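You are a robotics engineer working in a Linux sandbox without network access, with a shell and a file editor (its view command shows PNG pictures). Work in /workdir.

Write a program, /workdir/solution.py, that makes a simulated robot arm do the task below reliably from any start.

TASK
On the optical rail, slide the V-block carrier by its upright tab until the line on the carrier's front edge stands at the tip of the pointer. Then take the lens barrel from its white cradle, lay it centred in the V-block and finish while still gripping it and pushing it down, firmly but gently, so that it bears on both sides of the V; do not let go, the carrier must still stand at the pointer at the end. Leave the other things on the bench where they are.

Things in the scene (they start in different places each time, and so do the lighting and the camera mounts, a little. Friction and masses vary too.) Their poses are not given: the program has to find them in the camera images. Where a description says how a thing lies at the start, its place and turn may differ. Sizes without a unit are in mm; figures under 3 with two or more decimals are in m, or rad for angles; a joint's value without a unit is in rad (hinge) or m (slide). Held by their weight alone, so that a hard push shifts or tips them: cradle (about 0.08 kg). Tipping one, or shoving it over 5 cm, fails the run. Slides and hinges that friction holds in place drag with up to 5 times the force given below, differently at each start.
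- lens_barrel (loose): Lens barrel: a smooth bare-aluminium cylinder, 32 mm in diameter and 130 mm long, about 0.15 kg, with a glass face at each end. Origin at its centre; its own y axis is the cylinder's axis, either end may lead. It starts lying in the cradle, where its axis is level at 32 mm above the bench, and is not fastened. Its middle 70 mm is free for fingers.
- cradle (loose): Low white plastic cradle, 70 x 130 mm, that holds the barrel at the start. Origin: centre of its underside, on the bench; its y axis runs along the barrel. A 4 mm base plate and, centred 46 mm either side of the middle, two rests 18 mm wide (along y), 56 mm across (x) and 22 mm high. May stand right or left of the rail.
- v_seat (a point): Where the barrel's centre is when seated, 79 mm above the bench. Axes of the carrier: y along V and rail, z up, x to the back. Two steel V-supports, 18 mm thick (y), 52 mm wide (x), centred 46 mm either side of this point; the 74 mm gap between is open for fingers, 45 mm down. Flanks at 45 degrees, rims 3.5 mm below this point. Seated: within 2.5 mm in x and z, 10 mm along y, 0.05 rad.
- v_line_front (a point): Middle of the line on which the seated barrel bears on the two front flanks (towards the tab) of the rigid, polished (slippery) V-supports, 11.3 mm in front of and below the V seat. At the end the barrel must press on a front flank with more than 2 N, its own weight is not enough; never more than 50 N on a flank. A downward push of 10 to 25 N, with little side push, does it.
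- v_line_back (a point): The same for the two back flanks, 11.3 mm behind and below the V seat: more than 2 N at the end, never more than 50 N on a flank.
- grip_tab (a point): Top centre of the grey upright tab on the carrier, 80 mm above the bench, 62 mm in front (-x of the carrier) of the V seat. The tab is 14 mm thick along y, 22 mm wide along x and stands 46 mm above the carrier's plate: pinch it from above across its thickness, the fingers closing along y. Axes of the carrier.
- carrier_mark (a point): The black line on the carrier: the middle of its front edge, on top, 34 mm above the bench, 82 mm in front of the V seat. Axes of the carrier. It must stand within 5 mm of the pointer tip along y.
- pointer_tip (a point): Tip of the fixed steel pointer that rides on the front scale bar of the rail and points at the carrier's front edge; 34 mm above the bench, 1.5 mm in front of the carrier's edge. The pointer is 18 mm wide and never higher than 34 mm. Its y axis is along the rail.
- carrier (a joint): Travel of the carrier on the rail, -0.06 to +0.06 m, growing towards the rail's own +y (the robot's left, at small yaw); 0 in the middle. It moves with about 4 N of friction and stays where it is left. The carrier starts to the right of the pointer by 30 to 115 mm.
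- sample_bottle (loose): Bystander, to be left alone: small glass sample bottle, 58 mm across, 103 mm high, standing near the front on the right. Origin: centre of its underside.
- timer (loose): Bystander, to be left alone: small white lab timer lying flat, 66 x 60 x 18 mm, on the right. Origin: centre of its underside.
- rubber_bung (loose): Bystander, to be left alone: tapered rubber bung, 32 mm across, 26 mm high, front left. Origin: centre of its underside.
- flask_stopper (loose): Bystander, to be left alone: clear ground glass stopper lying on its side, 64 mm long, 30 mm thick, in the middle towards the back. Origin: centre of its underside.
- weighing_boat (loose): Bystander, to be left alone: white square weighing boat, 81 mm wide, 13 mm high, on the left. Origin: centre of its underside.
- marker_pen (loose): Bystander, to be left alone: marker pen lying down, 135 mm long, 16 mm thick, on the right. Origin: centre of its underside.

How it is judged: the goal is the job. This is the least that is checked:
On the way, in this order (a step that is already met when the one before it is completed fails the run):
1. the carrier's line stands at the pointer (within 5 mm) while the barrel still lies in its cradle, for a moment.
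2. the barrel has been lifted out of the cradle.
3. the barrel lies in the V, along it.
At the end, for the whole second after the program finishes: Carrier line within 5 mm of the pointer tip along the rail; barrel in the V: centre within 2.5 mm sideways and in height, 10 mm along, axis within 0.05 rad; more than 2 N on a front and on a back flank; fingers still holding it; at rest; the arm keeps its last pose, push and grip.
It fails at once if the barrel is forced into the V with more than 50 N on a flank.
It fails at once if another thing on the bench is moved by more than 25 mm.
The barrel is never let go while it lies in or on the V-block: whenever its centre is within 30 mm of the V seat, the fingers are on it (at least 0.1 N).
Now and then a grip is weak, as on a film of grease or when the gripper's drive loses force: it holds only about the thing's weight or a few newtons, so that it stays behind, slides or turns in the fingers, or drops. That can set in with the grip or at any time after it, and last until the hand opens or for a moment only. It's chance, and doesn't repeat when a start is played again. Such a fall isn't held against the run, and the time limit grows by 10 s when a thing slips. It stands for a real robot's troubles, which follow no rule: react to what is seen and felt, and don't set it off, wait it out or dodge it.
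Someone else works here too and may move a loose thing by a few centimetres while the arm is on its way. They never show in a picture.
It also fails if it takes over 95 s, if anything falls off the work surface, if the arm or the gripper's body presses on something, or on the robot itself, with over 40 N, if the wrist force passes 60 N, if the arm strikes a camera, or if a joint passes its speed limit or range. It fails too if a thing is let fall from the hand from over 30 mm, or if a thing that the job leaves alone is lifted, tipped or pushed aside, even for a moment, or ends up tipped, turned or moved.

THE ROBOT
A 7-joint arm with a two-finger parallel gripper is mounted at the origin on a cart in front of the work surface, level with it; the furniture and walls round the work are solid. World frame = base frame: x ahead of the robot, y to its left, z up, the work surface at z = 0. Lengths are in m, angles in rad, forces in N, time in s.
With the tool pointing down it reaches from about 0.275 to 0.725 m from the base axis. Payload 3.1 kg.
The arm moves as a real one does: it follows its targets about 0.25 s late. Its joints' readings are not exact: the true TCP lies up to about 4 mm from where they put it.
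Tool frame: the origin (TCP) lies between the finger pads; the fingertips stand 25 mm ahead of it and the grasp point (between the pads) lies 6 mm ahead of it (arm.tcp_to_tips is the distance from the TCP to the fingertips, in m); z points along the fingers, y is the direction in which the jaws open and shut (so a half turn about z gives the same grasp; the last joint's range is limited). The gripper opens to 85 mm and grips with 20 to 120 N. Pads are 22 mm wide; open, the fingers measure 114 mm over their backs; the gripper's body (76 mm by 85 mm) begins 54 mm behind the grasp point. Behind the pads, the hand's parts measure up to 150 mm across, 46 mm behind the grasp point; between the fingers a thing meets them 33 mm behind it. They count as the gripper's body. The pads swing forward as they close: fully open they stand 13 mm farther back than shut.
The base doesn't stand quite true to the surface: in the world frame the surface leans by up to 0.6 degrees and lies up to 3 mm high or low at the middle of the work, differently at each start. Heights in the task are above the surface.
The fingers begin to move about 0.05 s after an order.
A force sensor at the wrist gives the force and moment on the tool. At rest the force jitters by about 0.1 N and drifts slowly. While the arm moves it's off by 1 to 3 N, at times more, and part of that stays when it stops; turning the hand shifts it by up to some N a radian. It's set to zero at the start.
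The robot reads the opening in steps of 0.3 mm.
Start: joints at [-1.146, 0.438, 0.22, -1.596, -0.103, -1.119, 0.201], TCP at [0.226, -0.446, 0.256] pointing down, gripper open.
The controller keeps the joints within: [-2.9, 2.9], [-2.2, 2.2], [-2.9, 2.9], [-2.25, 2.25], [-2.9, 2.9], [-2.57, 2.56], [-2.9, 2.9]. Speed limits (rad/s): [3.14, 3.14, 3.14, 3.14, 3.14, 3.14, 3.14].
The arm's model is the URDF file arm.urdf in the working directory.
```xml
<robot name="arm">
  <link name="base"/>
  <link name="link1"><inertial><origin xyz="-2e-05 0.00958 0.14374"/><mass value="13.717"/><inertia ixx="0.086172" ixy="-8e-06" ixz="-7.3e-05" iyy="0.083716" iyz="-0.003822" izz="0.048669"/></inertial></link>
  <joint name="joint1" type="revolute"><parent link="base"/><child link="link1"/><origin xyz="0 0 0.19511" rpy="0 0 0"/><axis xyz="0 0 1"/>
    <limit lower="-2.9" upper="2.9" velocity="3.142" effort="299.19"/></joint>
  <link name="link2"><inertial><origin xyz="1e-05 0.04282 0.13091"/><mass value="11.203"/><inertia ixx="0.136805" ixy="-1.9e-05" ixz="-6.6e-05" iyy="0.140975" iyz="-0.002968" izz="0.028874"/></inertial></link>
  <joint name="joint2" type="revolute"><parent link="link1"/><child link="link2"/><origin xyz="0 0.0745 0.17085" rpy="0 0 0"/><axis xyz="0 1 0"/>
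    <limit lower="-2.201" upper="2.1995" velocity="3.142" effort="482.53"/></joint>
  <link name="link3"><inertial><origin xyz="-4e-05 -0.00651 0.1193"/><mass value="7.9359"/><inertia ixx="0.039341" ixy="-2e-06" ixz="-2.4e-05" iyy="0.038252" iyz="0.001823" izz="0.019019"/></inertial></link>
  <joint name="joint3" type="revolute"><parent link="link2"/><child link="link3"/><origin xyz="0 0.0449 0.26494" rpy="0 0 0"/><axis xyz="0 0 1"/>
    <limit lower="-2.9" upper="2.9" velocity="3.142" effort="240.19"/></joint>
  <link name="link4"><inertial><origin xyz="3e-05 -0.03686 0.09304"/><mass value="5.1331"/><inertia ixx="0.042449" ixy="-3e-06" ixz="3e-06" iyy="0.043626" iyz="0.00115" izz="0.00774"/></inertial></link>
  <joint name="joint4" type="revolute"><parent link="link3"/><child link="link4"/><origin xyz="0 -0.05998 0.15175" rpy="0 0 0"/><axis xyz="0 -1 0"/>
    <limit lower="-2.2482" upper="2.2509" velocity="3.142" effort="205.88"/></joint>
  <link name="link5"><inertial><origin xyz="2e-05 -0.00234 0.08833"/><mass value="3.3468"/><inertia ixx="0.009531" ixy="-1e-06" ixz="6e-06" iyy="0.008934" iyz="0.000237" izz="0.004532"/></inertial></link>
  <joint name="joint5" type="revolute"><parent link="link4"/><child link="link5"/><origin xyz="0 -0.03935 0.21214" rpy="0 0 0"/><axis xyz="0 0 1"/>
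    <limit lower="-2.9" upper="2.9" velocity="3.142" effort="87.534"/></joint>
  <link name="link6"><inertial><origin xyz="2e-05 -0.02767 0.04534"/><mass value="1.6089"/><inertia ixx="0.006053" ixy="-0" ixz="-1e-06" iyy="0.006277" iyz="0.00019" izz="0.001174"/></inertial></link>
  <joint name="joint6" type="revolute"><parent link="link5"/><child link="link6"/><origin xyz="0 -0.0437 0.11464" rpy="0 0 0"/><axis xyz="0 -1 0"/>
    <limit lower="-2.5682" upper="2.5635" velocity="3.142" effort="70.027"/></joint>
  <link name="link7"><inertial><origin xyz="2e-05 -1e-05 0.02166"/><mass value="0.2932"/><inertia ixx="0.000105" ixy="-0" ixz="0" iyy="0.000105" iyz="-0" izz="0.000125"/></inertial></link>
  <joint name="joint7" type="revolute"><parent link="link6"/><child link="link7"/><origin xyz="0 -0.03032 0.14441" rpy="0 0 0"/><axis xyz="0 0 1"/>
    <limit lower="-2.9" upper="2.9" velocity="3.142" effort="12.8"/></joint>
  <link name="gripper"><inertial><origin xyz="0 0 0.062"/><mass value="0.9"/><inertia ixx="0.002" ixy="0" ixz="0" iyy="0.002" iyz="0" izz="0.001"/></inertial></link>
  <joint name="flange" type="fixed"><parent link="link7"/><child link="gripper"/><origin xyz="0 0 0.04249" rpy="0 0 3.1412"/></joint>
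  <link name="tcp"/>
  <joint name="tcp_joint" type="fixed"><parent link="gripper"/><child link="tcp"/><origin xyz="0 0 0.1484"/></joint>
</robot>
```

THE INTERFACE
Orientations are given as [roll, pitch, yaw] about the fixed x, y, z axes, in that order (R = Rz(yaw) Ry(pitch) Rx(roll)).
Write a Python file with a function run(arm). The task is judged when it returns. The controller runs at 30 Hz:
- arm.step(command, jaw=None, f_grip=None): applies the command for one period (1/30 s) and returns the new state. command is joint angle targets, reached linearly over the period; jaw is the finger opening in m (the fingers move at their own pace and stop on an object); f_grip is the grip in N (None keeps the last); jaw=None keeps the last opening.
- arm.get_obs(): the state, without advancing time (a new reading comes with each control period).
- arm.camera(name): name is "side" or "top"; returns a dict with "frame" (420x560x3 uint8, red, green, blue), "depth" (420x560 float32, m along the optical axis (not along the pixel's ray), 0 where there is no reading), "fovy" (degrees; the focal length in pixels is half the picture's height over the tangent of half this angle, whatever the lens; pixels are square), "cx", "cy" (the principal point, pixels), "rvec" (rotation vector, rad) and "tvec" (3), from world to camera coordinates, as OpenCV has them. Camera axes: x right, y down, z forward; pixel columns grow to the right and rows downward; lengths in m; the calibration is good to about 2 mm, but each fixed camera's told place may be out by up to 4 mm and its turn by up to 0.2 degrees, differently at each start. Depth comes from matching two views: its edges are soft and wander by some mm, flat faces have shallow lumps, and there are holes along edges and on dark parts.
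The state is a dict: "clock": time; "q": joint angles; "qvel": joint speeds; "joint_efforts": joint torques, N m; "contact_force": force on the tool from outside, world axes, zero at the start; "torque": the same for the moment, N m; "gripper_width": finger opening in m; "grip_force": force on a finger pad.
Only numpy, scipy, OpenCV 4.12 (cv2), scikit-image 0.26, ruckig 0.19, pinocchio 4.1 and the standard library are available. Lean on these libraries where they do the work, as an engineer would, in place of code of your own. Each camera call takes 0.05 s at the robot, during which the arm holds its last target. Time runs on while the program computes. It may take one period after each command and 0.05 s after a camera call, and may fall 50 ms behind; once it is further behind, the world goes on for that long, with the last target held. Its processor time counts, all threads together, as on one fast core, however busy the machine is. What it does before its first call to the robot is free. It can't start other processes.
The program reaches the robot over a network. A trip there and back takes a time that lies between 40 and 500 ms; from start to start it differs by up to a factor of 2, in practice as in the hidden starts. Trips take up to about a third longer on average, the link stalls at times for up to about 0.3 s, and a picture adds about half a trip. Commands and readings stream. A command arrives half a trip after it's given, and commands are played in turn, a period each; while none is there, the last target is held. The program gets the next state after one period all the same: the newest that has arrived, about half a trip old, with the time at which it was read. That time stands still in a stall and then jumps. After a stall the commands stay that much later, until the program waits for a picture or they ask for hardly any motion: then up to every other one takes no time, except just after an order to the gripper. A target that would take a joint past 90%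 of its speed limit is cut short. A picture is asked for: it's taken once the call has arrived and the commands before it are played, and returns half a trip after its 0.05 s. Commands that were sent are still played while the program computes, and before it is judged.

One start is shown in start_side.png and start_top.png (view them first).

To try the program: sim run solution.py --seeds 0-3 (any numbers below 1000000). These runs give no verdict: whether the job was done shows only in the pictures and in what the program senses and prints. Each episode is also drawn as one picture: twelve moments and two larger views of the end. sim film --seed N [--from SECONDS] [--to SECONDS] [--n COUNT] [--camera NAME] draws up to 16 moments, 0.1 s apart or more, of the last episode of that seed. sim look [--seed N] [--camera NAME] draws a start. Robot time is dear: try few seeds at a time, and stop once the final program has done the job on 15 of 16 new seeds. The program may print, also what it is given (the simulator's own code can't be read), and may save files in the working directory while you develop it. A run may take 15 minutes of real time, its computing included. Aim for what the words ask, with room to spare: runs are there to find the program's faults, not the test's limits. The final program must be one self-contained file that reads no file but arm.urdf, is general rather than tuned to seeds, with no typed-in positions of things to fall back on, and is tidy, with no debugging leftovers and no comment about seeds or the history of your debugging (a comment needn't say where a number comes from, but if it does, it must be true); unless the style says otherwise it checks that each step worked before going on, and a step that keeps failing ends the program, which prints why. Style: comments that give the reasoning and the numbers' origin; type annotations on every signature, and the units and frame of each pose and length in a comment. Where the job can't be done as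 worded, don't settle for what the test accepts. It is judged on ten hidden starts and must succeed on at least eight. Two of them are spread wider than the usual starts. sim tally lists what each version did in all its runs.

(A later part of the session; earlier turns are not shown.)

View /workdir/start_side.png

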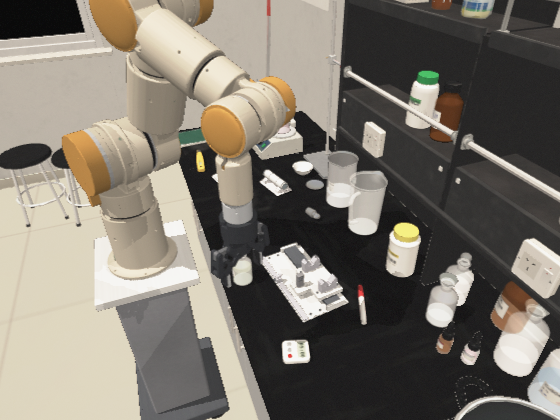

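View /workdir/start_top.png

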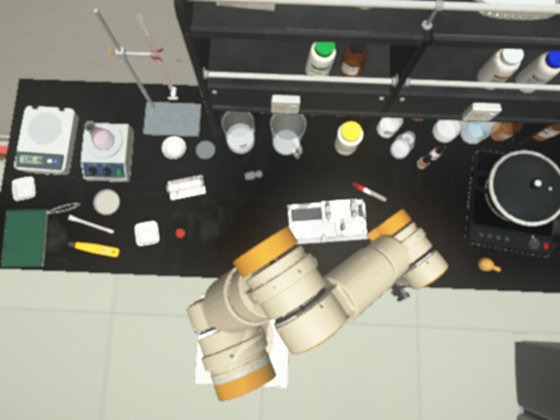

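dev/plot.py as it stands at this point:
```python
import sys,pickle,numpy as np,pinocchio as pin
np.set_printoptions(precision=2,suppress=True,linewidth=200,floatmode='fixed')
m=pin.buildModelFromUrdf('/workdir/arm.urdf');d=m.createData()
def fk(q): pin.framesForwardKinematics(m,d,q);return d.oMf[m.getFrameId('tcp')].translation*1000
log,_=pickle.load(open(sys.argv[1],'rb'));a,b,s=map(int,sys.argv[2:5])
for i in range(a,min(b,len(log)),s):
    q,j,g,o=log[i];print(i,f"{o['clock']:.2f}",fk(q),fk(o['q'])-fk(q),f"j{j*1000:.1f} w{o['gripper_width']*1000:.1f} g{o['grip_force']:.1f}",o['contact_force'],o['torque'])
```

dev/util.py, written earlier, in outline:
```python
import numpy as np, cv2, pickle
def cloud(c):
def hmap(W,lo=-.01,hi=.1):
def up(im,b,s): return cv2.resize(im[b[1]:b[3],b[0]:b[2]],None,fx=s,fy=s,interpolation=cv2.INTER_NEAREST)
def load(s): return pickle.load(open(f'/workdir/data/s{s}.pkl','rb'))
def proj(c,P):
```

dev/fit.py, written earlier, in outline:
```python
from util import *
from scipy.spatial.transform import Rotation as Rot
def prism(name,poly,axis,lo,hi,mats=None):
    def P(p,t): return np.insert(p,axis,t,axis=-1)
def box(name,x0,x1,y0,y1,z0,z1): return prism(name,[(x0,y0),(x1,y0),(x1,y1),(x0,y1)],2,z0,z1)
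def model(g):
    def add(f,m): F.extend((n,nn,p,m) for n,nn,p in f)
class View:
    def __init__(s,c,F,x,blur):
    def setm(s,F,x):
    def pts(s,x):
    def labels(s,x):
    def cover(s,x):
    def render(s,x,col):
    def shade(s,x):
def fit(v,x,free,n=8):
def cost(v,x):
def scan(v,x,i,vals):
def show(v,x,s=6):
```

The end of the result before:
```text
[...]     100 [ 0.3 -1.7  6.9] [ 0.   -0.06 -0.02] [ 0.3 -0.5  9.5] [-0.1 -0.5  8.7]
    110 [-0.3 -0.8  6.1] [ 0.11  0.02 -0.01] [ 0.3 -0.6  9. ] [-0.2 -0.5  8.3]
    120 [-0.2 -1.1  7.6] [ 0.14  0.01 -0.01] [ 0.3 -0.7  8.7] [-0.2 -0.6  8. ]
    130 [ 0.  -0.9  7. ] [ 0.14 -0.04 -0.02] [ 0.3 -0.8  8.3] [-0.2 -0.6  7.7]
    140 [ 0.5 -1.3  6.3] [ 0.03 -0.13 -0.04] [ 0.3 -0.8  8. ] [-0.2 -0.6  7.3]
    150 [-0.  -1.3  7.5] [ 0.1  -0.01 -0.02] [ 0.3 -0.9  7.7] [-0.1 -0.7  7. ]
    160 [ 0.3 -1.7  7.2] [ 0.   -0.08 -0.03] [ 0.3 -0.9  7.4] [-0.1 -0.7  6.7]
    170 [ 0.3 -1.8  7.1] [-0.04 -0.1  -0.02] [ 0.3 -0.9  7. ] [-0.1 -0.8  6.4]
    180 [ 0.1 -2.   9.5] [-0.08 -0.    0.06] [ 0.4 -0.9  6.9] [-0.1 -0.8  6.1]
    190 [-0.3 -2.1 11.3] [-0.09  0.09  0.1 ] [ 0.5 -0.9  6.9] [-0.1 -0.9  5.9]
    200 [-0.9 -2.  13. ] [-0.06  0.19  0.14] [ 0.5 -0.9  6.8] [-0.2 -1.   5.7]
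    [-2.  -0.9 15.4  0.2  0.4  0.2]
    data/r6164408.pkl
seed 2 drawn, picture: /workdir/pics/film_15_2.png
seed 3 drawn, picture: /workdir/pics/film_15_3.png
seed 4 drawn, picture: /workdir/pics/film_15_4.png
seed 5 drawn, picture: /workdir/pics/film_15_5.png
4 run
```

```bash
cd /workdir; python dev/plot.py data/r6959884.pkl 225 256 2; python dev/plot.py data/r6959884.pkl 370 560 4; echo; python dev/plot.py data/r1705722.pkl 400 580 6;echo; python dev/plot.py data/r6164408.pkl 870 1100 6; cd dev; cat > pics.py <<'E'
import sys;from util import *;from fit import tile
import pinocchio as pin
m=pin.buildModelFromUrdf('/workdir/arm.urdf');d=m.createData()
def fk(q): pin.framesForwardKinematics(m,d,q);return d.oMf[m.getFrameId('tcp')].translation.copy()
T=[]
for f in sys.argv[2:]:
    log,pics=pickle.load(open(f,'rb'))
    for n,i,c in pics:
        p=fk(log[i-1][3]['q'])
        if p[0]<.2 or n!='side': continue
        u,v=proj(c,p).astype(int);T.append(up(c['frame'][...,::-1],(u-45,v-35,u+45,v+45),7))
cv2.imwrite('/tmp/a.png',tile(T,int(sys.argv[1])))
E
python pics.py 3 ../data/r7560168.pkl ../data/r6959884.pkl ../data/r1705722.pkl ../data/r6164408.pkl
```

View /tmp/a.png

```text
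225 8.22 [470.87 144.26  42.00] [ 0.04 -0.11  0.13] j39.5 w41.5 g0.0 [-1.80  0.07 -0.26] [0.01 0.04 0.01]
227 8.29 [470.87 144.26  42.00] [ 0.03 -0.07  0.10] j38.5 w40.4 g0.0 [-1.78  0.22 -0.20] [ 0.01  0.04 -0.00]
229 8.35 [470.87 144.26  42.00] [ 0.04 -0.08  0.08] j37.5 w39.6 g0.0 [-1.57  0.09 -0.36] [ 0.01  0.04 -0.01]
231 8.42 [470.87 144.26  42.00] [ 0.04 -0.09  0.06] j36.5 w38.6 g0.0 [-1.79  0.05 -0.40] [ 0.01  0.03 -0.00]
233 8.48 [470.87 144.26  42.00] [ 0.02 -0.07  0.04] j35.5 w37.5 g0.0 [-1.69  0.17 -0.32] [ 0.00  0.04 -0.01]
235 8.55 [470.87 144.26  42.00] [ 0.02 -0.09  0.03] j34.5 w36.7 g0.0 [-1.77 -0.15 -0.39] [0.01 0.04 0.00]
237 8.62 [470.87 144.26  42.00] [ 0.01 -0.08  0.02] j33.5 w35.6 g0.0 [-2.00  0.38 -0.47] [ 0.02  0.03 -0.01]
239 8.68 [470.87 144.26  42.00] [ 0.02 -0.08  0.02] j32.5 w34.6 g0.0 [-1.84  0.40 -0.27] [0.02 0.03 0.01]
241 8.75 [470.87 144.26  42.00] [0.02 0.02 0.02] j31.5 w33.5 g0.5 [-2.36  1.21  0.48] [0.26 0.12 0.02]
243 8.82 [470.87 144.26  42.00] [0.04 0.49 0.08] j31.0 w32.5 g1.2 [-3.45  2.80  1.73] [0.57 0.32 0.03]
245 8.88 [470.87 144.26  42.00] [0.06 0.90 0.11] j31.0 w31.7 g2.7 [-4.66  5.60  4.76] [1.24 0.64 0.06]
247 8.95 [470.87 144.26  42.00] [0.08 1.16 0.10] j31.0 w31.1 g3.5 [-5.80  7.04  6.44] [1.56 0.82 0.05]
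249 9.02 [470.87 144.26  42.00] [0.10 1.15 0.08] j31.0 w31.1 g3.7 [-5.86  7.32  6.11] [1.64 0.90 0.06]
251 9.07 [470.87 144.26  42.00] [0.10 1.16 0.08] j31.0 w31.1 g3.8 [-5.90  7.69  6.34] [1.66 0.93 0.08]
253 9.15 [470.87 144.26  42.00] [0.10 1.16 0.08] j42.0 w31.1 g3.6 [-5.85  7.13  6.09] [1.60 0.89 0.08]
255 9.22 [470.87 144.26  42.00] [0.10 1.16 0.08] j42.0 w31.1 g3.7 [-6.09  7.55  6.10] [1.64 0.91 0.07]
370 13.05 [510.57  93.11  83.00] [-0.30 -0.22 -0.10] j38.0 w42.0 g0.0 [-1.68  0.19 -0.33] [0.01 0.05 0.01]
374 13.18 [510.57  93.11  83.00] [-0.30 -0.20 -0.10] j32.7 w38.3 g0.0 [-1.71  0.12 -0.24] [ 0.00  0.04 -0.00]
378 13.32 [510.57  93.11  83.00] [-0.30 -0.20 -0.11] j27.3 w33.0 g0.0 [-1.71  0.15 -0.18] [0.01 0.04 0.01]
382 13.45 [510.57  93.11  83.00] [-0.30 -0.20 -0.10] j22.0 w27.7 g0.0 [-1.84  0.22 -0.42] [0.01 0.03 0.00]
386 13.58 [510.57  93.11  83.00] [-0.30 -0.20 -0.10] j16.7 w22.3 g0.0 [-1.90  0.21 -0.49] [ 0.01  0.05 -0.00]
390 13.72 [510.57  93.11  83.00] [-0.29 -0.42 -0.08] j13.8 w17.0 g1.1 [-1.48 -3.00 -1.32] [-0.49 -0.04  0.01]
394 13.85 [510.57  93.11  83.00] [-0.26 -1.78 -0.02] j13.8 w13.8 g6.7 [-0.50 -9.09 -1.78] [-1.74 -0.25  0.03]
398 13.98 [510.57  93.11  83.00] [-0.25 -1.80 -0.02] j13.8 w13.8 g6.6 [-1.15 -7.84 -1.69] [-1.55 -0.13  0.02]
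402 14.12 [510.56  93.31  83.00] [-0.24 -1.99 -0.02] j13.8 w13.8 g6.6 [-0.88 -7.45 -1.46] [-1.49 -0.11  0.03]
406 14.26 [510.52  94.49  83.00] [-0.20 -3.17 -0.01] j13.8 w13.8 g6.6 [-1.05 -7.86 -1.58] [-1.53 -0.14  0.01]
410 14.38 [510.43  97.22  83.00] [-0.11 -5.90 -0.02] j13.8 w13.8 g6.6 [-0.88 -7.75 -1.62] [-1.53 -0.13  0.02]
414 14.52 [510.29 101.67  83.00] [  0.02 -10.29  -0.00] j13.8 w13.8 g7.4 [  0.80 -11.51  -3.73] [-2.24 -0.49  0.06]
418 14.66 [510.09 107.67  83.00] [  0.13 -14.58  -0.04] j13.8 w13.8 g8.5 [  0.90 -12.20   2.85] [-2.35 -0.53  0.06]
422 14.79 [509.85 114.86  83.00] [  0.24 -17.97  -0.04] j13.8 w13.8 g8.7 [ -1.70 -12.17   5.17] [-2.41  0.03  0.05]
426 14.93 [509.60 122.66  83.00] [  0.31 -20.37  -0.05] j13.8 w13.8 g8.9 [ -4.78 -12.67   8.67] [-2.45  0.62  0.04]
430 15.05 [509.34 130.47  83.00] [  0.34 -22.10  -0.03] j13.8 w13.8 g9.1 [ -4.96 -13.16   8.96] [-2.45  0.60  0.03]
434 15.19 [509.11 137.65  83.00] [  0.29 -21.54  -0.02] j13.8 w13.8 g9.3 [ -4.34 -12.24  10.33] [-2.44  0.69  0.03]
438 15.32 [508.91 143.66  83.00] [  0.23 -20.47  -0.00] j13.8 w13.8 g9.6 [ -5.70 -12.19  10.78] [-2.43  0.77  0.00]
442 15.45 [508.77 148.11  83.00] [  0.11 -17.70   0.02] j13.8 w13.8 g9.7 [ -6.16 -12.16  11.99] [-2.42  0.85 -0.01]
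446 15.58 [508.68 150.84  83.00] [ -0.03 -14.10   0.03] j13.8 w13.8 g9.9 [ -6.15 -11.64  12.21] [-2.40  0.91 -0.02]
450 15.72 [508.64 152.02  83.00] [ -0.18 -10.27   0.04] j13.8 w13.8 g10.0 [ -5.76 -12.33  12.80] [-2.39  0.94 -0.02]
454 15.85 [508.63 152.21  83.00] [-0.30 -7.00  0.05] j13.8 w13.8 g10.1 [ -6.58 -12.03  13.08] [-2.37  1.00 -0.02]
458 15.98 [508.63 152.21  83.00] [-0.37 -5.07  0.06] j13.8 w13.8 g10.2 [ -6.20 -12.56  13.51] [-2.36  1.00 -0.02]
462 16.12 [508.63 152.21  83.00] [-0.40 -4.28  0.06] j13.8 w13.8 g10.2 [ -6.70 -12.02  13.35] [-2.37  0.99 -0.03]
466 16.25 [508.63 152.21  83.00] [-0.41 -4.01  0.06] j13.8 w13.8 g10.2 [ -6.48 -12.12  13.55] [-2.37  1.01 -0.02]
470 16.39 [508.61 152.87  83.00] [-0.39 -4.59  0.06] j13.8 w13.8 g10.3 [ -6.64 -12.25  13.61] [-2.36  1.01 -0.02]
474 16.52 [508.59 153.53  83.00] [-0.37 -5.16  0.06] j13.8 w13.8 g10.3 [ -6.67 -12.18  13.39] [-2.37  1.01 -0.02]
478 16.66 [508.57 154.15  83.00] [-0.36 -5.33  0.07] j13.8 w13.8 g10.3 [ -6.69 -12.17  13.56] [-2.38  1.00 -0.02]
482 16.78 [508.55 154.71  83.00] [-0.37 -5.36  0.06] j13.8 w13.8 g10.3 [ -6.55 -12.08  13.48] [-2.37  1.03 -0.01]
486 16.92 [508.54 155.19  83.00] [-0.38 -5.25  0.06] j13.8 w13.8 g10.3 [ -6.90 -11.86  13.70] [-2.35  1.04 -0.02]
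490 17.05 [508.52 155.60  83.00] [-0.38 -5.08  0.07] j13.8 w13.8 g10.4 [ -6.74 -11.85  13.93] [-2.35  1.04 -0.03]
494 17.18 [508.51 155.93  83.00] [-0.39 -4.91  0.07] j13.8 w13.8 g10.4 [ -6.43 -11.81  13.73] [-2.37  1.05 -0.02]
498 17.32 [508.50 156.19  83.00] [-0.40 -4.74  0.07] j13.8 w13.8 g10.4 [ -6.48 -11.98  13.77] [-2.36  1.03 -0.03]
502 17.46 [508.50 156.41  83.00] [-0.40 -4.57  0.07] j13.8 w13.8 g10.4 [ -6.71 -12.04  13.80] [-2.37  1.05 -0.02]
506 17.58 [508.49 156.58  83.00] [-0.41 -4.47  0.06] j13.8 w13.8 g10.4 [ -6.79 -12.02  13.83] [-2.37  1.05 -0.03]
510 17.73 [508.48 156.74  83.00] [-0.41 -4.38  0.07] j13.8 w13.8 g10.4 [ -6.49 -12.05  13.98] [-2.37  1.06 -0.03]
514 17.85 [508.48 156.90  83.00] [-0.41 -4.36  0.07] j13.8 w13.8 g10.4 [ -6.67 -11.76  14.20] [-2.38  1.07 -0.01]
518 17.98 [508.06 152.62  83.07] [-0.00  0.08 -0.00] j13.8 w13.8 g10.4 [ -6.73 -12.06  13.94] [-2.39  1.05 -0.03]
522 18.11 [508.06 152.62  83.07] [-0.01  0.21  0.00] j13.8 w13.8 g10.3 [ -6.94 -12.08  13.90] [-2.37  1.07 -0.03]
526 18.25 [508.06 152.62  83.07] [-0.00  0.22 -0.00] j13.8 w13.8 g10.3 [ -6.66 -11.76  14.08] [-2.31  1.07 -0.04]
530 18.38 [508.06 152.62  83.07] [-0.01  0.21 -0.00] j13.8 w13.8 g10.4 [ -6.58 -11.96  14.21] [-2.32  1.07 -0.09]
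534 18.52 [508.06 152.62  83.07] [-0.01  0.21 -0.00] j42.0 w13.8 g10.4 [ -6.84 -11.92  14.30] [-2.32  1.04 -0.11]
538 18.65 [508.06 152.62  83.07] [ 0.77  3.01 -0.57] j42.0 w21.0 g0.0 [-0.08  1.36 -0.27] [ 0.08 -0.10 -0.00]
542 18.79 [508.06 152.62  83.16] [ 0.42  2.37 -0.68] j42.0 w41.2 g0.0 [-2.29 -0.21 -0.51] [-0.05  0.09  0.01]
546 18.93 [508.06 152.62  91.73] [-0.09  1.66 -9.56] j42.0 w42.0 g0.0 [-1.37  0.18 -0.02] [ 0.01  0.03 -0.01]
550 19.05 [508.06 152.62 119.37] [ -0.22   1.07 -37.28] j42.0 w42.0 g0.0 [-1.48  0.24 -0.36] [0.01 0.01 0.00]
554 19.18 [508.06 152.62 157.58] [ -3.19  -0.41 -69.63] j42.0 w42.0 g0.0 [-2.66 -0.97 -1.41] [-0.02  0.06  0.00]
558 19.32 [508.06 152.62 189.23] [ -2.47  -0.75 -79.12] j42.0 w42.0 g0.0 [-0.66 -0.31 -1.41] [0.02 0.00 0.00]

400 14.02 [ 458.22 -239.49   83.00] [-0.09 -0.06 -0.04] j13.8 w15.7 g0.0 [ 2.71 -1.56  0.30] [-0.03 -0.06  0.04]
406 14.22 [ 458.22 -239.49   83.00] [-0.08 -0.03 -0.02] j13.8 w13.8 g5.9 [ 2.32 -1.23  0.83] [-0.07 -0.01  0.10]
412 14.42 [ 458.24 -239.38   83.00] [-0.10 -0.14 -0.02] j13.8 w13.8 g5.9 [ 2.63 -0.95  0.79] [-0.04 -0.04  0.09]
418 14.62 [ 458.47 -238.02   83.00] [-0.34 -1.49 -0.03] j13.8 w13.8 g5.9 [ 2.53 -1.09  0.99] [-0.03 -0.03  0.08]
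424 14.82 [ 459.12 -234.24   83.00] [-0.98 -5.21 -0.03] j13.8 w13.8 g5.9 [ 1.92 -6.37  2.04] [-1.00  0.12  0.08]
430 15.03 [ 460.26 -227.67   83.00] [ -1.98 -10.92  -0.09] j13.8 w13.8 g7.6 [  0.39 -14.14   7.54] [-2.46  0.42  0.07]
436 15.22 [ 461.83 -218.58   83.00] [ -2.70 -15.14  -0.78] j13.8 w13.8 g8.7 [ -0.17 -13.57  16.69] [-2.50  0.50  0.07]
442 15.42 [ 463.72 -207.69   83.00] [ -3.23 -17.94  -1.20] j13.8 w13.8 g8.6 [  0.43 -13.92  16.10] [-2.52  0.41  0.08]
448 15.62 [ 465.73 -196.05   83.00] [ -3.58 -19.54  -1.23] j13.8 w13.8 g8.5 [ -0.07 -13.77  15.11] [-2.52  0.42  0.07]
454 15.82 [ 467.68 -184.79   83.00] [ -3.59 -19.05  -1.27] j13.8 w13.8 g8.5 [ -0.25 -13.67  14.31] [-2.50  0.43  0.08]
460 15.98 [ 469.37 -175.00   83.00] [ -3.78 -19.77  -1.30] j13.8 w13.8 g8.4 [ -0.20 -14.05  14.23] [-2.50  0.42  0.07]
466 16.22 [ 470.66 -167.53   83.00] [ -3.13 -15.46  -1.34] j13.8 w13.8 g8.1 [ -0.02 -13.19  13.92] [-2.43  0.42  0.07]
472 16.43 [ 471.48 -162.82   83.00] [ -2.73 -12.81  -1.37] j13.8 w13.8 g8.3 [ -0.07 -13.55  14.29] [-2.48  0.40  0.07]
478 16.62 [ 471.84 -160.75   83.00] [-2.06 -8.73 -1.38] j13.8 w13.8 g8.3 [  0.64 -13.96  13.58] [-2.44  0.38  0.07]
484 16.82 [ 471.90 -160.40   83.00] [-1.45 -4.95 -1.39] j13.8 w13.8 g8.2 [ -0.04 -13.32  14.31] [-2.45  0.38  0.07]
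490 17.02 [ 471.90 -160.40   83.00] [-1.14 -3.10 -1.40] j13.8 w13.8 g8.3 [  0.04 -13.30  14.03] [-2.43  0.37  0.08]
496 17.23 [ 471.90 -160.40   83.00] [-1.07 -2.69 -1.40] j13.8 w13.8 g8.3 [ -0.01 -13.38  13.91] [-2.43  0.37  0.07]
502 17.42 [ 472.03 -159.65   83.00] [-1.19 -3.35 -1.41] j13.8 w13.8 g8.4 [  0.18 -13.52  14.02] [-2.45  0.38  0.08]
508 17.62 [ 472.15 -158.95   83.00] [-1.23 -3.57 -1.41] j13.8 w13.8 g8.4 [  0.17 -13.49  13.95] [-2.42  0.37  0.09]
514 17.82 [ 472.25 -158.36   83.00] [-1.22 -3.51 -1.41] j13.8 w13.8 g8.3 [  0.29 -13.38  14.04] [-2.44  0.36  0.06]
520 18.02 [ 472.33 -157.90   83.00] [-1.20 -3.32 -1.41] j13.8 w13.8 g8.3 [  0.21 -13.47  14.12] [-2.43  0.38  0.08]
526 18.22 [ 472.39 -157.57   83.00] [-1.17 -3.16 -1.41] j13.8 w13.8 g8.3 [  0.43 -13.64  13.84] [-2.43  0.36  0.07]
532 18.43 [ 472.43 -157.31   83.00] [-1.15 -3.00 -1.42] j13.8 w13.8 g8.3 [  0.34 -13.30  13.94] [-2.43  0.38  0.06]
538 18.62 [ 472.47 -157.08   83.00] [-1.14 -2.94 -1.42] j13.8 w13.8 g8.4 [  0.30 -13.48  13.79] [-2.44  0.37  0.09]
544 18.82 [ 471.35 -159.90   81.58] [0.02 0.11 0.00] j13.8 w13.8 g8.4 [  0.07 -13.26  14.07] [-2.42  0.37  0.08]
550 19.02 [ 471.35 -159.90   81.58] [ 0.04  0.14 -0.16] j13.8 w13.8 g8.3 [ -0.67 -12.39  16.19] [-2.20  0.57  0.09]
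556 19.23 [ 471.35 -159.90   81.58] [ 0.04  0.13 -0.28] j13.8 w13.8 g7.9 [ -0.81 -12.41  15.70] [-2.23  0.60  0.07]
562 19.42 [ 471.35 -159.90   81.58] [ 0.31  2.62 -1.56] j42.0 w21.0 g0.0 [ 2.22 -1.69 -1.11] [-0.05 -0.09  0.04]
568 19.62 [ 471.35 -159.90   82.27] [ 0.56  2.98 -2.04] j42.0 w42.0 g0.0 [ 3.61 -1.10  0.69] [ 0.00 -0.12  0.03]
574 19.82 [ 471.35 -159.90  109.40] [  0.10   1.16 -28.46] j42.0 w42.0 g0.0 [ 2.18 -1.68 -0.06] [-0.06 -0.06  0.02]

870 30.96 [522.88 -62.51  38.00] [-0.02  0.87  2.89] j64.0 w64.1 g0.0 [-0.51 -5.43 -0.19] [-0.32  0.02  0.21]
876 31.17 [522.88 -62.51  38.00] [0.01 0.19 0.64] j62.0 w64.1 g0.0 [-0.45 -5.64  0.11] [-0.34  0.03  0.21]
882 31.36 [522.88 -62.51  38.00] [ 0.08 -0.06  0.27] j50.0 w58.5 g0.0 [-0.31 -5.46 -0.27] [-0.35  0.03  0.21]
888 31.57 [522.88 -62.51  38.00] [ 0.02 -0.09  0.09] j38.0 w46.3 g0.0 [-0.42 -5.53  0.04] [-0.33  0.05  0.20]
894 31.77 [522.88 -62.51  38.00] [ 0.19 -0.12  0.11] j26.0 w34.3 g0.4 [-0.50 -6.02  0.29] [-0.38 -0.06  0.22]
900 31.97 [522.88 -62.51  38.00] [ 0.29 -0.14  0.31] j0.0 w30.3 g59.2 [-1.06 -4.82  7.41] [-0.24  0.21  0.19]
906 32.16 [522.88 -62.51  38.00] [ 0.29 -0.15  0.31] j0.0 w30.3 g59.2 [-1.13 -4.68  7.02] [-0.18  0.23  0.21]
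912 32.37 [522.88 -62.51  41.17] [ 0.30 -0.15 -2.85] j0.0 w30.3 g59.2 [-1.27 -4.70  7.09] [-0.18  0.21  0.21]
918 32.56 [522.88 -62.51  55.08] [  0.29  -0.15 -16.77] j0.0 w30.3 g59.2 [-1.26 -4.76  7.08] [-0.18  0.22  0.20]
924 32.77 [522.88 -62.51  73.88] [ -3.33  -0.25 -30.62] j0.0 w30.3 g59.3 [-0.05 -6.15 -2.73] [-0.35  0.01  0.21]
930 32.97 [522.88 -62.51  86.05] [ -1.07  -0.81 -23.36] j0.0 w30.3 g59.3 [ 0.14 -5.27 -1.01] [-0.32  0.01  0.21]
936 33.16 [522.88 -62.51  88.10] [-0.03 -1.08 -9.77] j0.0 w30.3 g59.3 [-0.08 -5.30 -1.55] [-0.35  0.01  0.21]
942 33.36 [522.88 -62.51 109.05] [ -0.16  -1.07 -23.41] j0.0 w30.3 g59.3 [-0.54 -5.72 -1.77] [-0.32  0.01  0.22]
948 33.57 [522.88 -62.51 162.67] [ -1.71  -1.09 -66.61] j0.0 w30.3 g59.3 [-0.88 -5.82 -2.50] [-0.33  0.05  0.22]
954 33.77 [522.88 -62.51 197.71] [ -0.43  -1.97 -63.24] j0.0 w30.3 g59.3 [ 0.07 -6.96 -1.67] [-0.34  0.02  0.21]
960 33.94 [524.17 -58.11 200.02] [ -0.08  -6.85 -25.97] j0.0 w30.3 g59.3 [-0.47 -6.41 -0.14] [-0.34  0.03  0.19]
966 34.16 [539.64  15.11 200.21] [-16.21 -78.69  -4.94] j0.0 w30.3 g59.3 [-0.37 -5.05 -0.72] [-0.33  0.02  0.22]
972 34.37 [540.78 148.14 200.21] [ -15.15 -200.54   -0.78] j0.0 w30.3 g59.3 [-2.12 -7.65 -2.03] [-0.56  0.08  0.22]
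978 34.57 [525.96 225.48 200.02] [  14.99 -207.23    3.48] j0.0 w30.3 g59.3 [-0.33 -6.45 -1.48] [-0.52 -0.02  0.20]
984 34.76 [524.67 230.24 195.36] [ 18.13 -99.86   7.56] j0.0 w30.3 g59.3 [ 1.57 -5.75 -0.83] [-0.22 -0.06  0.21]
990 34.96 [524.67 230.24 154.54] [  5.15 -21.63  47.93] j0.0 w30.3 g59.3 [-0.24 -2.58 -1.66] [-0.16  0.03  0.20]
996 35.17 [524.67 230.24 145.00] [ 2.89 -3.13 48.59] j0.0 w30.3 g59.3 [ 1.49 -4.29 -0.07] [-0.28 -0.10  0.21]
1002 35.37 [524.67 230.24 145.00] [ 0.76 -1.46 16.18] j0.0 w30.3 g59.3 [-0.51 -4.97 -1.56] [-0.36 -0.00  0.20]
1008 35.57 [524.67 230.24 145.00] [ 0.64 -0.26  4.08] j0.0 w30.3 g59.3 [-0.36 -5.98 -1.39] [-0.34  0.01  0.21]
1014 35.93 [524.67 230.24 144.99] [0.14 0.46 0.57] j0.0 w30.3 g59.3 [ 0.24 -5.70 -1.58] [-0.35 -0.01  0.20]
1020 36.13 [524.67 230.24 141.49] [0.00 0.44 3.65] j0.0 w30.3 g59.3 [ 0.33 -5.57 -1.58] [-0.35 -0.01  0.19]
1026 36.33 [524.67 230.24 129.54] [ 0.20  0.17 14.16] j0.0 w30.3 g59.3 [ 0.44 -5.66 -0.83] [-0.35 -0.01  0.22]
1032 36.53 [524.67 230.24 114.00] [ 0.18  0.19 22.23] j0.0 w30.3 g59.3 [-0.26 -5.97 -0.63] [-0.37 -0.00  0.22]
1038 36.73 [524.67 230.24 103.34] [-0.15  0.26 19.96] j0.0 w30.3 g59.3 [-0.40 -5.86 -1.39] [-0.36  0.01  0.20]
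1044 36.93 [524.67 230.24 101.00] [-0.43  0.38  8.70] j0.0 w30.3 g59.3 [ 0.25 -5.78 -1.22] [-0.36 -0.01  0.19]
1050 37.13 [524.67 230.24 101.00] [-0.36  0.54  2.18] j0.0 w30.3 g59.3 [-0.01 -5.84 -1.92] [-0.35 -0.00  0.20]
1056 37.19 [524.67 230.24 101.00] [-0.27  0.62  1.49] j0.0 w30.3 g59.3 [ 0.05 -5.68 -1.38] [-0.34 -0.00  0.22]
1062 37.53 [524.67 230.24 101.00] [-0.18  0.68  0.25] j0.0 w30.3 g59.3 [ 0.16 -5.77 -1.16] [-0.35 -0.00  0.21]
1068 37.73 [524.67 230.24 100.40] [-0.24  0.66  0.68] j0.0 w30.3 g59.3 [ 0.14 -6.06 -1.24] [-0.35 -0.00  0.22]
1074 37.94 [524.67 230.24  99.20] [-0.22  0.67  1.64] j0.0 w30.3 g59.3 [ 0.00 -5.79 -1.69] [-0.36 -0.01  0.20]
1080 38.13 [524.67 230.24  98.00] [-0.28  0.67  1.91] j0.0 w31.7 g12.4 [-0.05 -5.68 -0.98] [-0.34 -0.00  0.21]
1086 38.34 [524.67 230.24  96.80] [-0.26  0.64  1.90] j0.0 w30.1 g61.6 [ 0.42 -5.75 -1.46] [-0.33  0.01  0.21]
1092 38.54 [524.67 230.24  95.60] [ 0.27 -0.18  2.08] j0.0 w30.1 g61.7 [ 0.16 -6.08 -0.75] [-0.31 -0.07  0.19]
1098 38.74 [524.66 230.23  97.03] [ 0.32 -0.31 -0.32] j0.0 w30.1 g62.0 [-0.36 -6.62  2.89] [-0.30  0.05  0.23]
```

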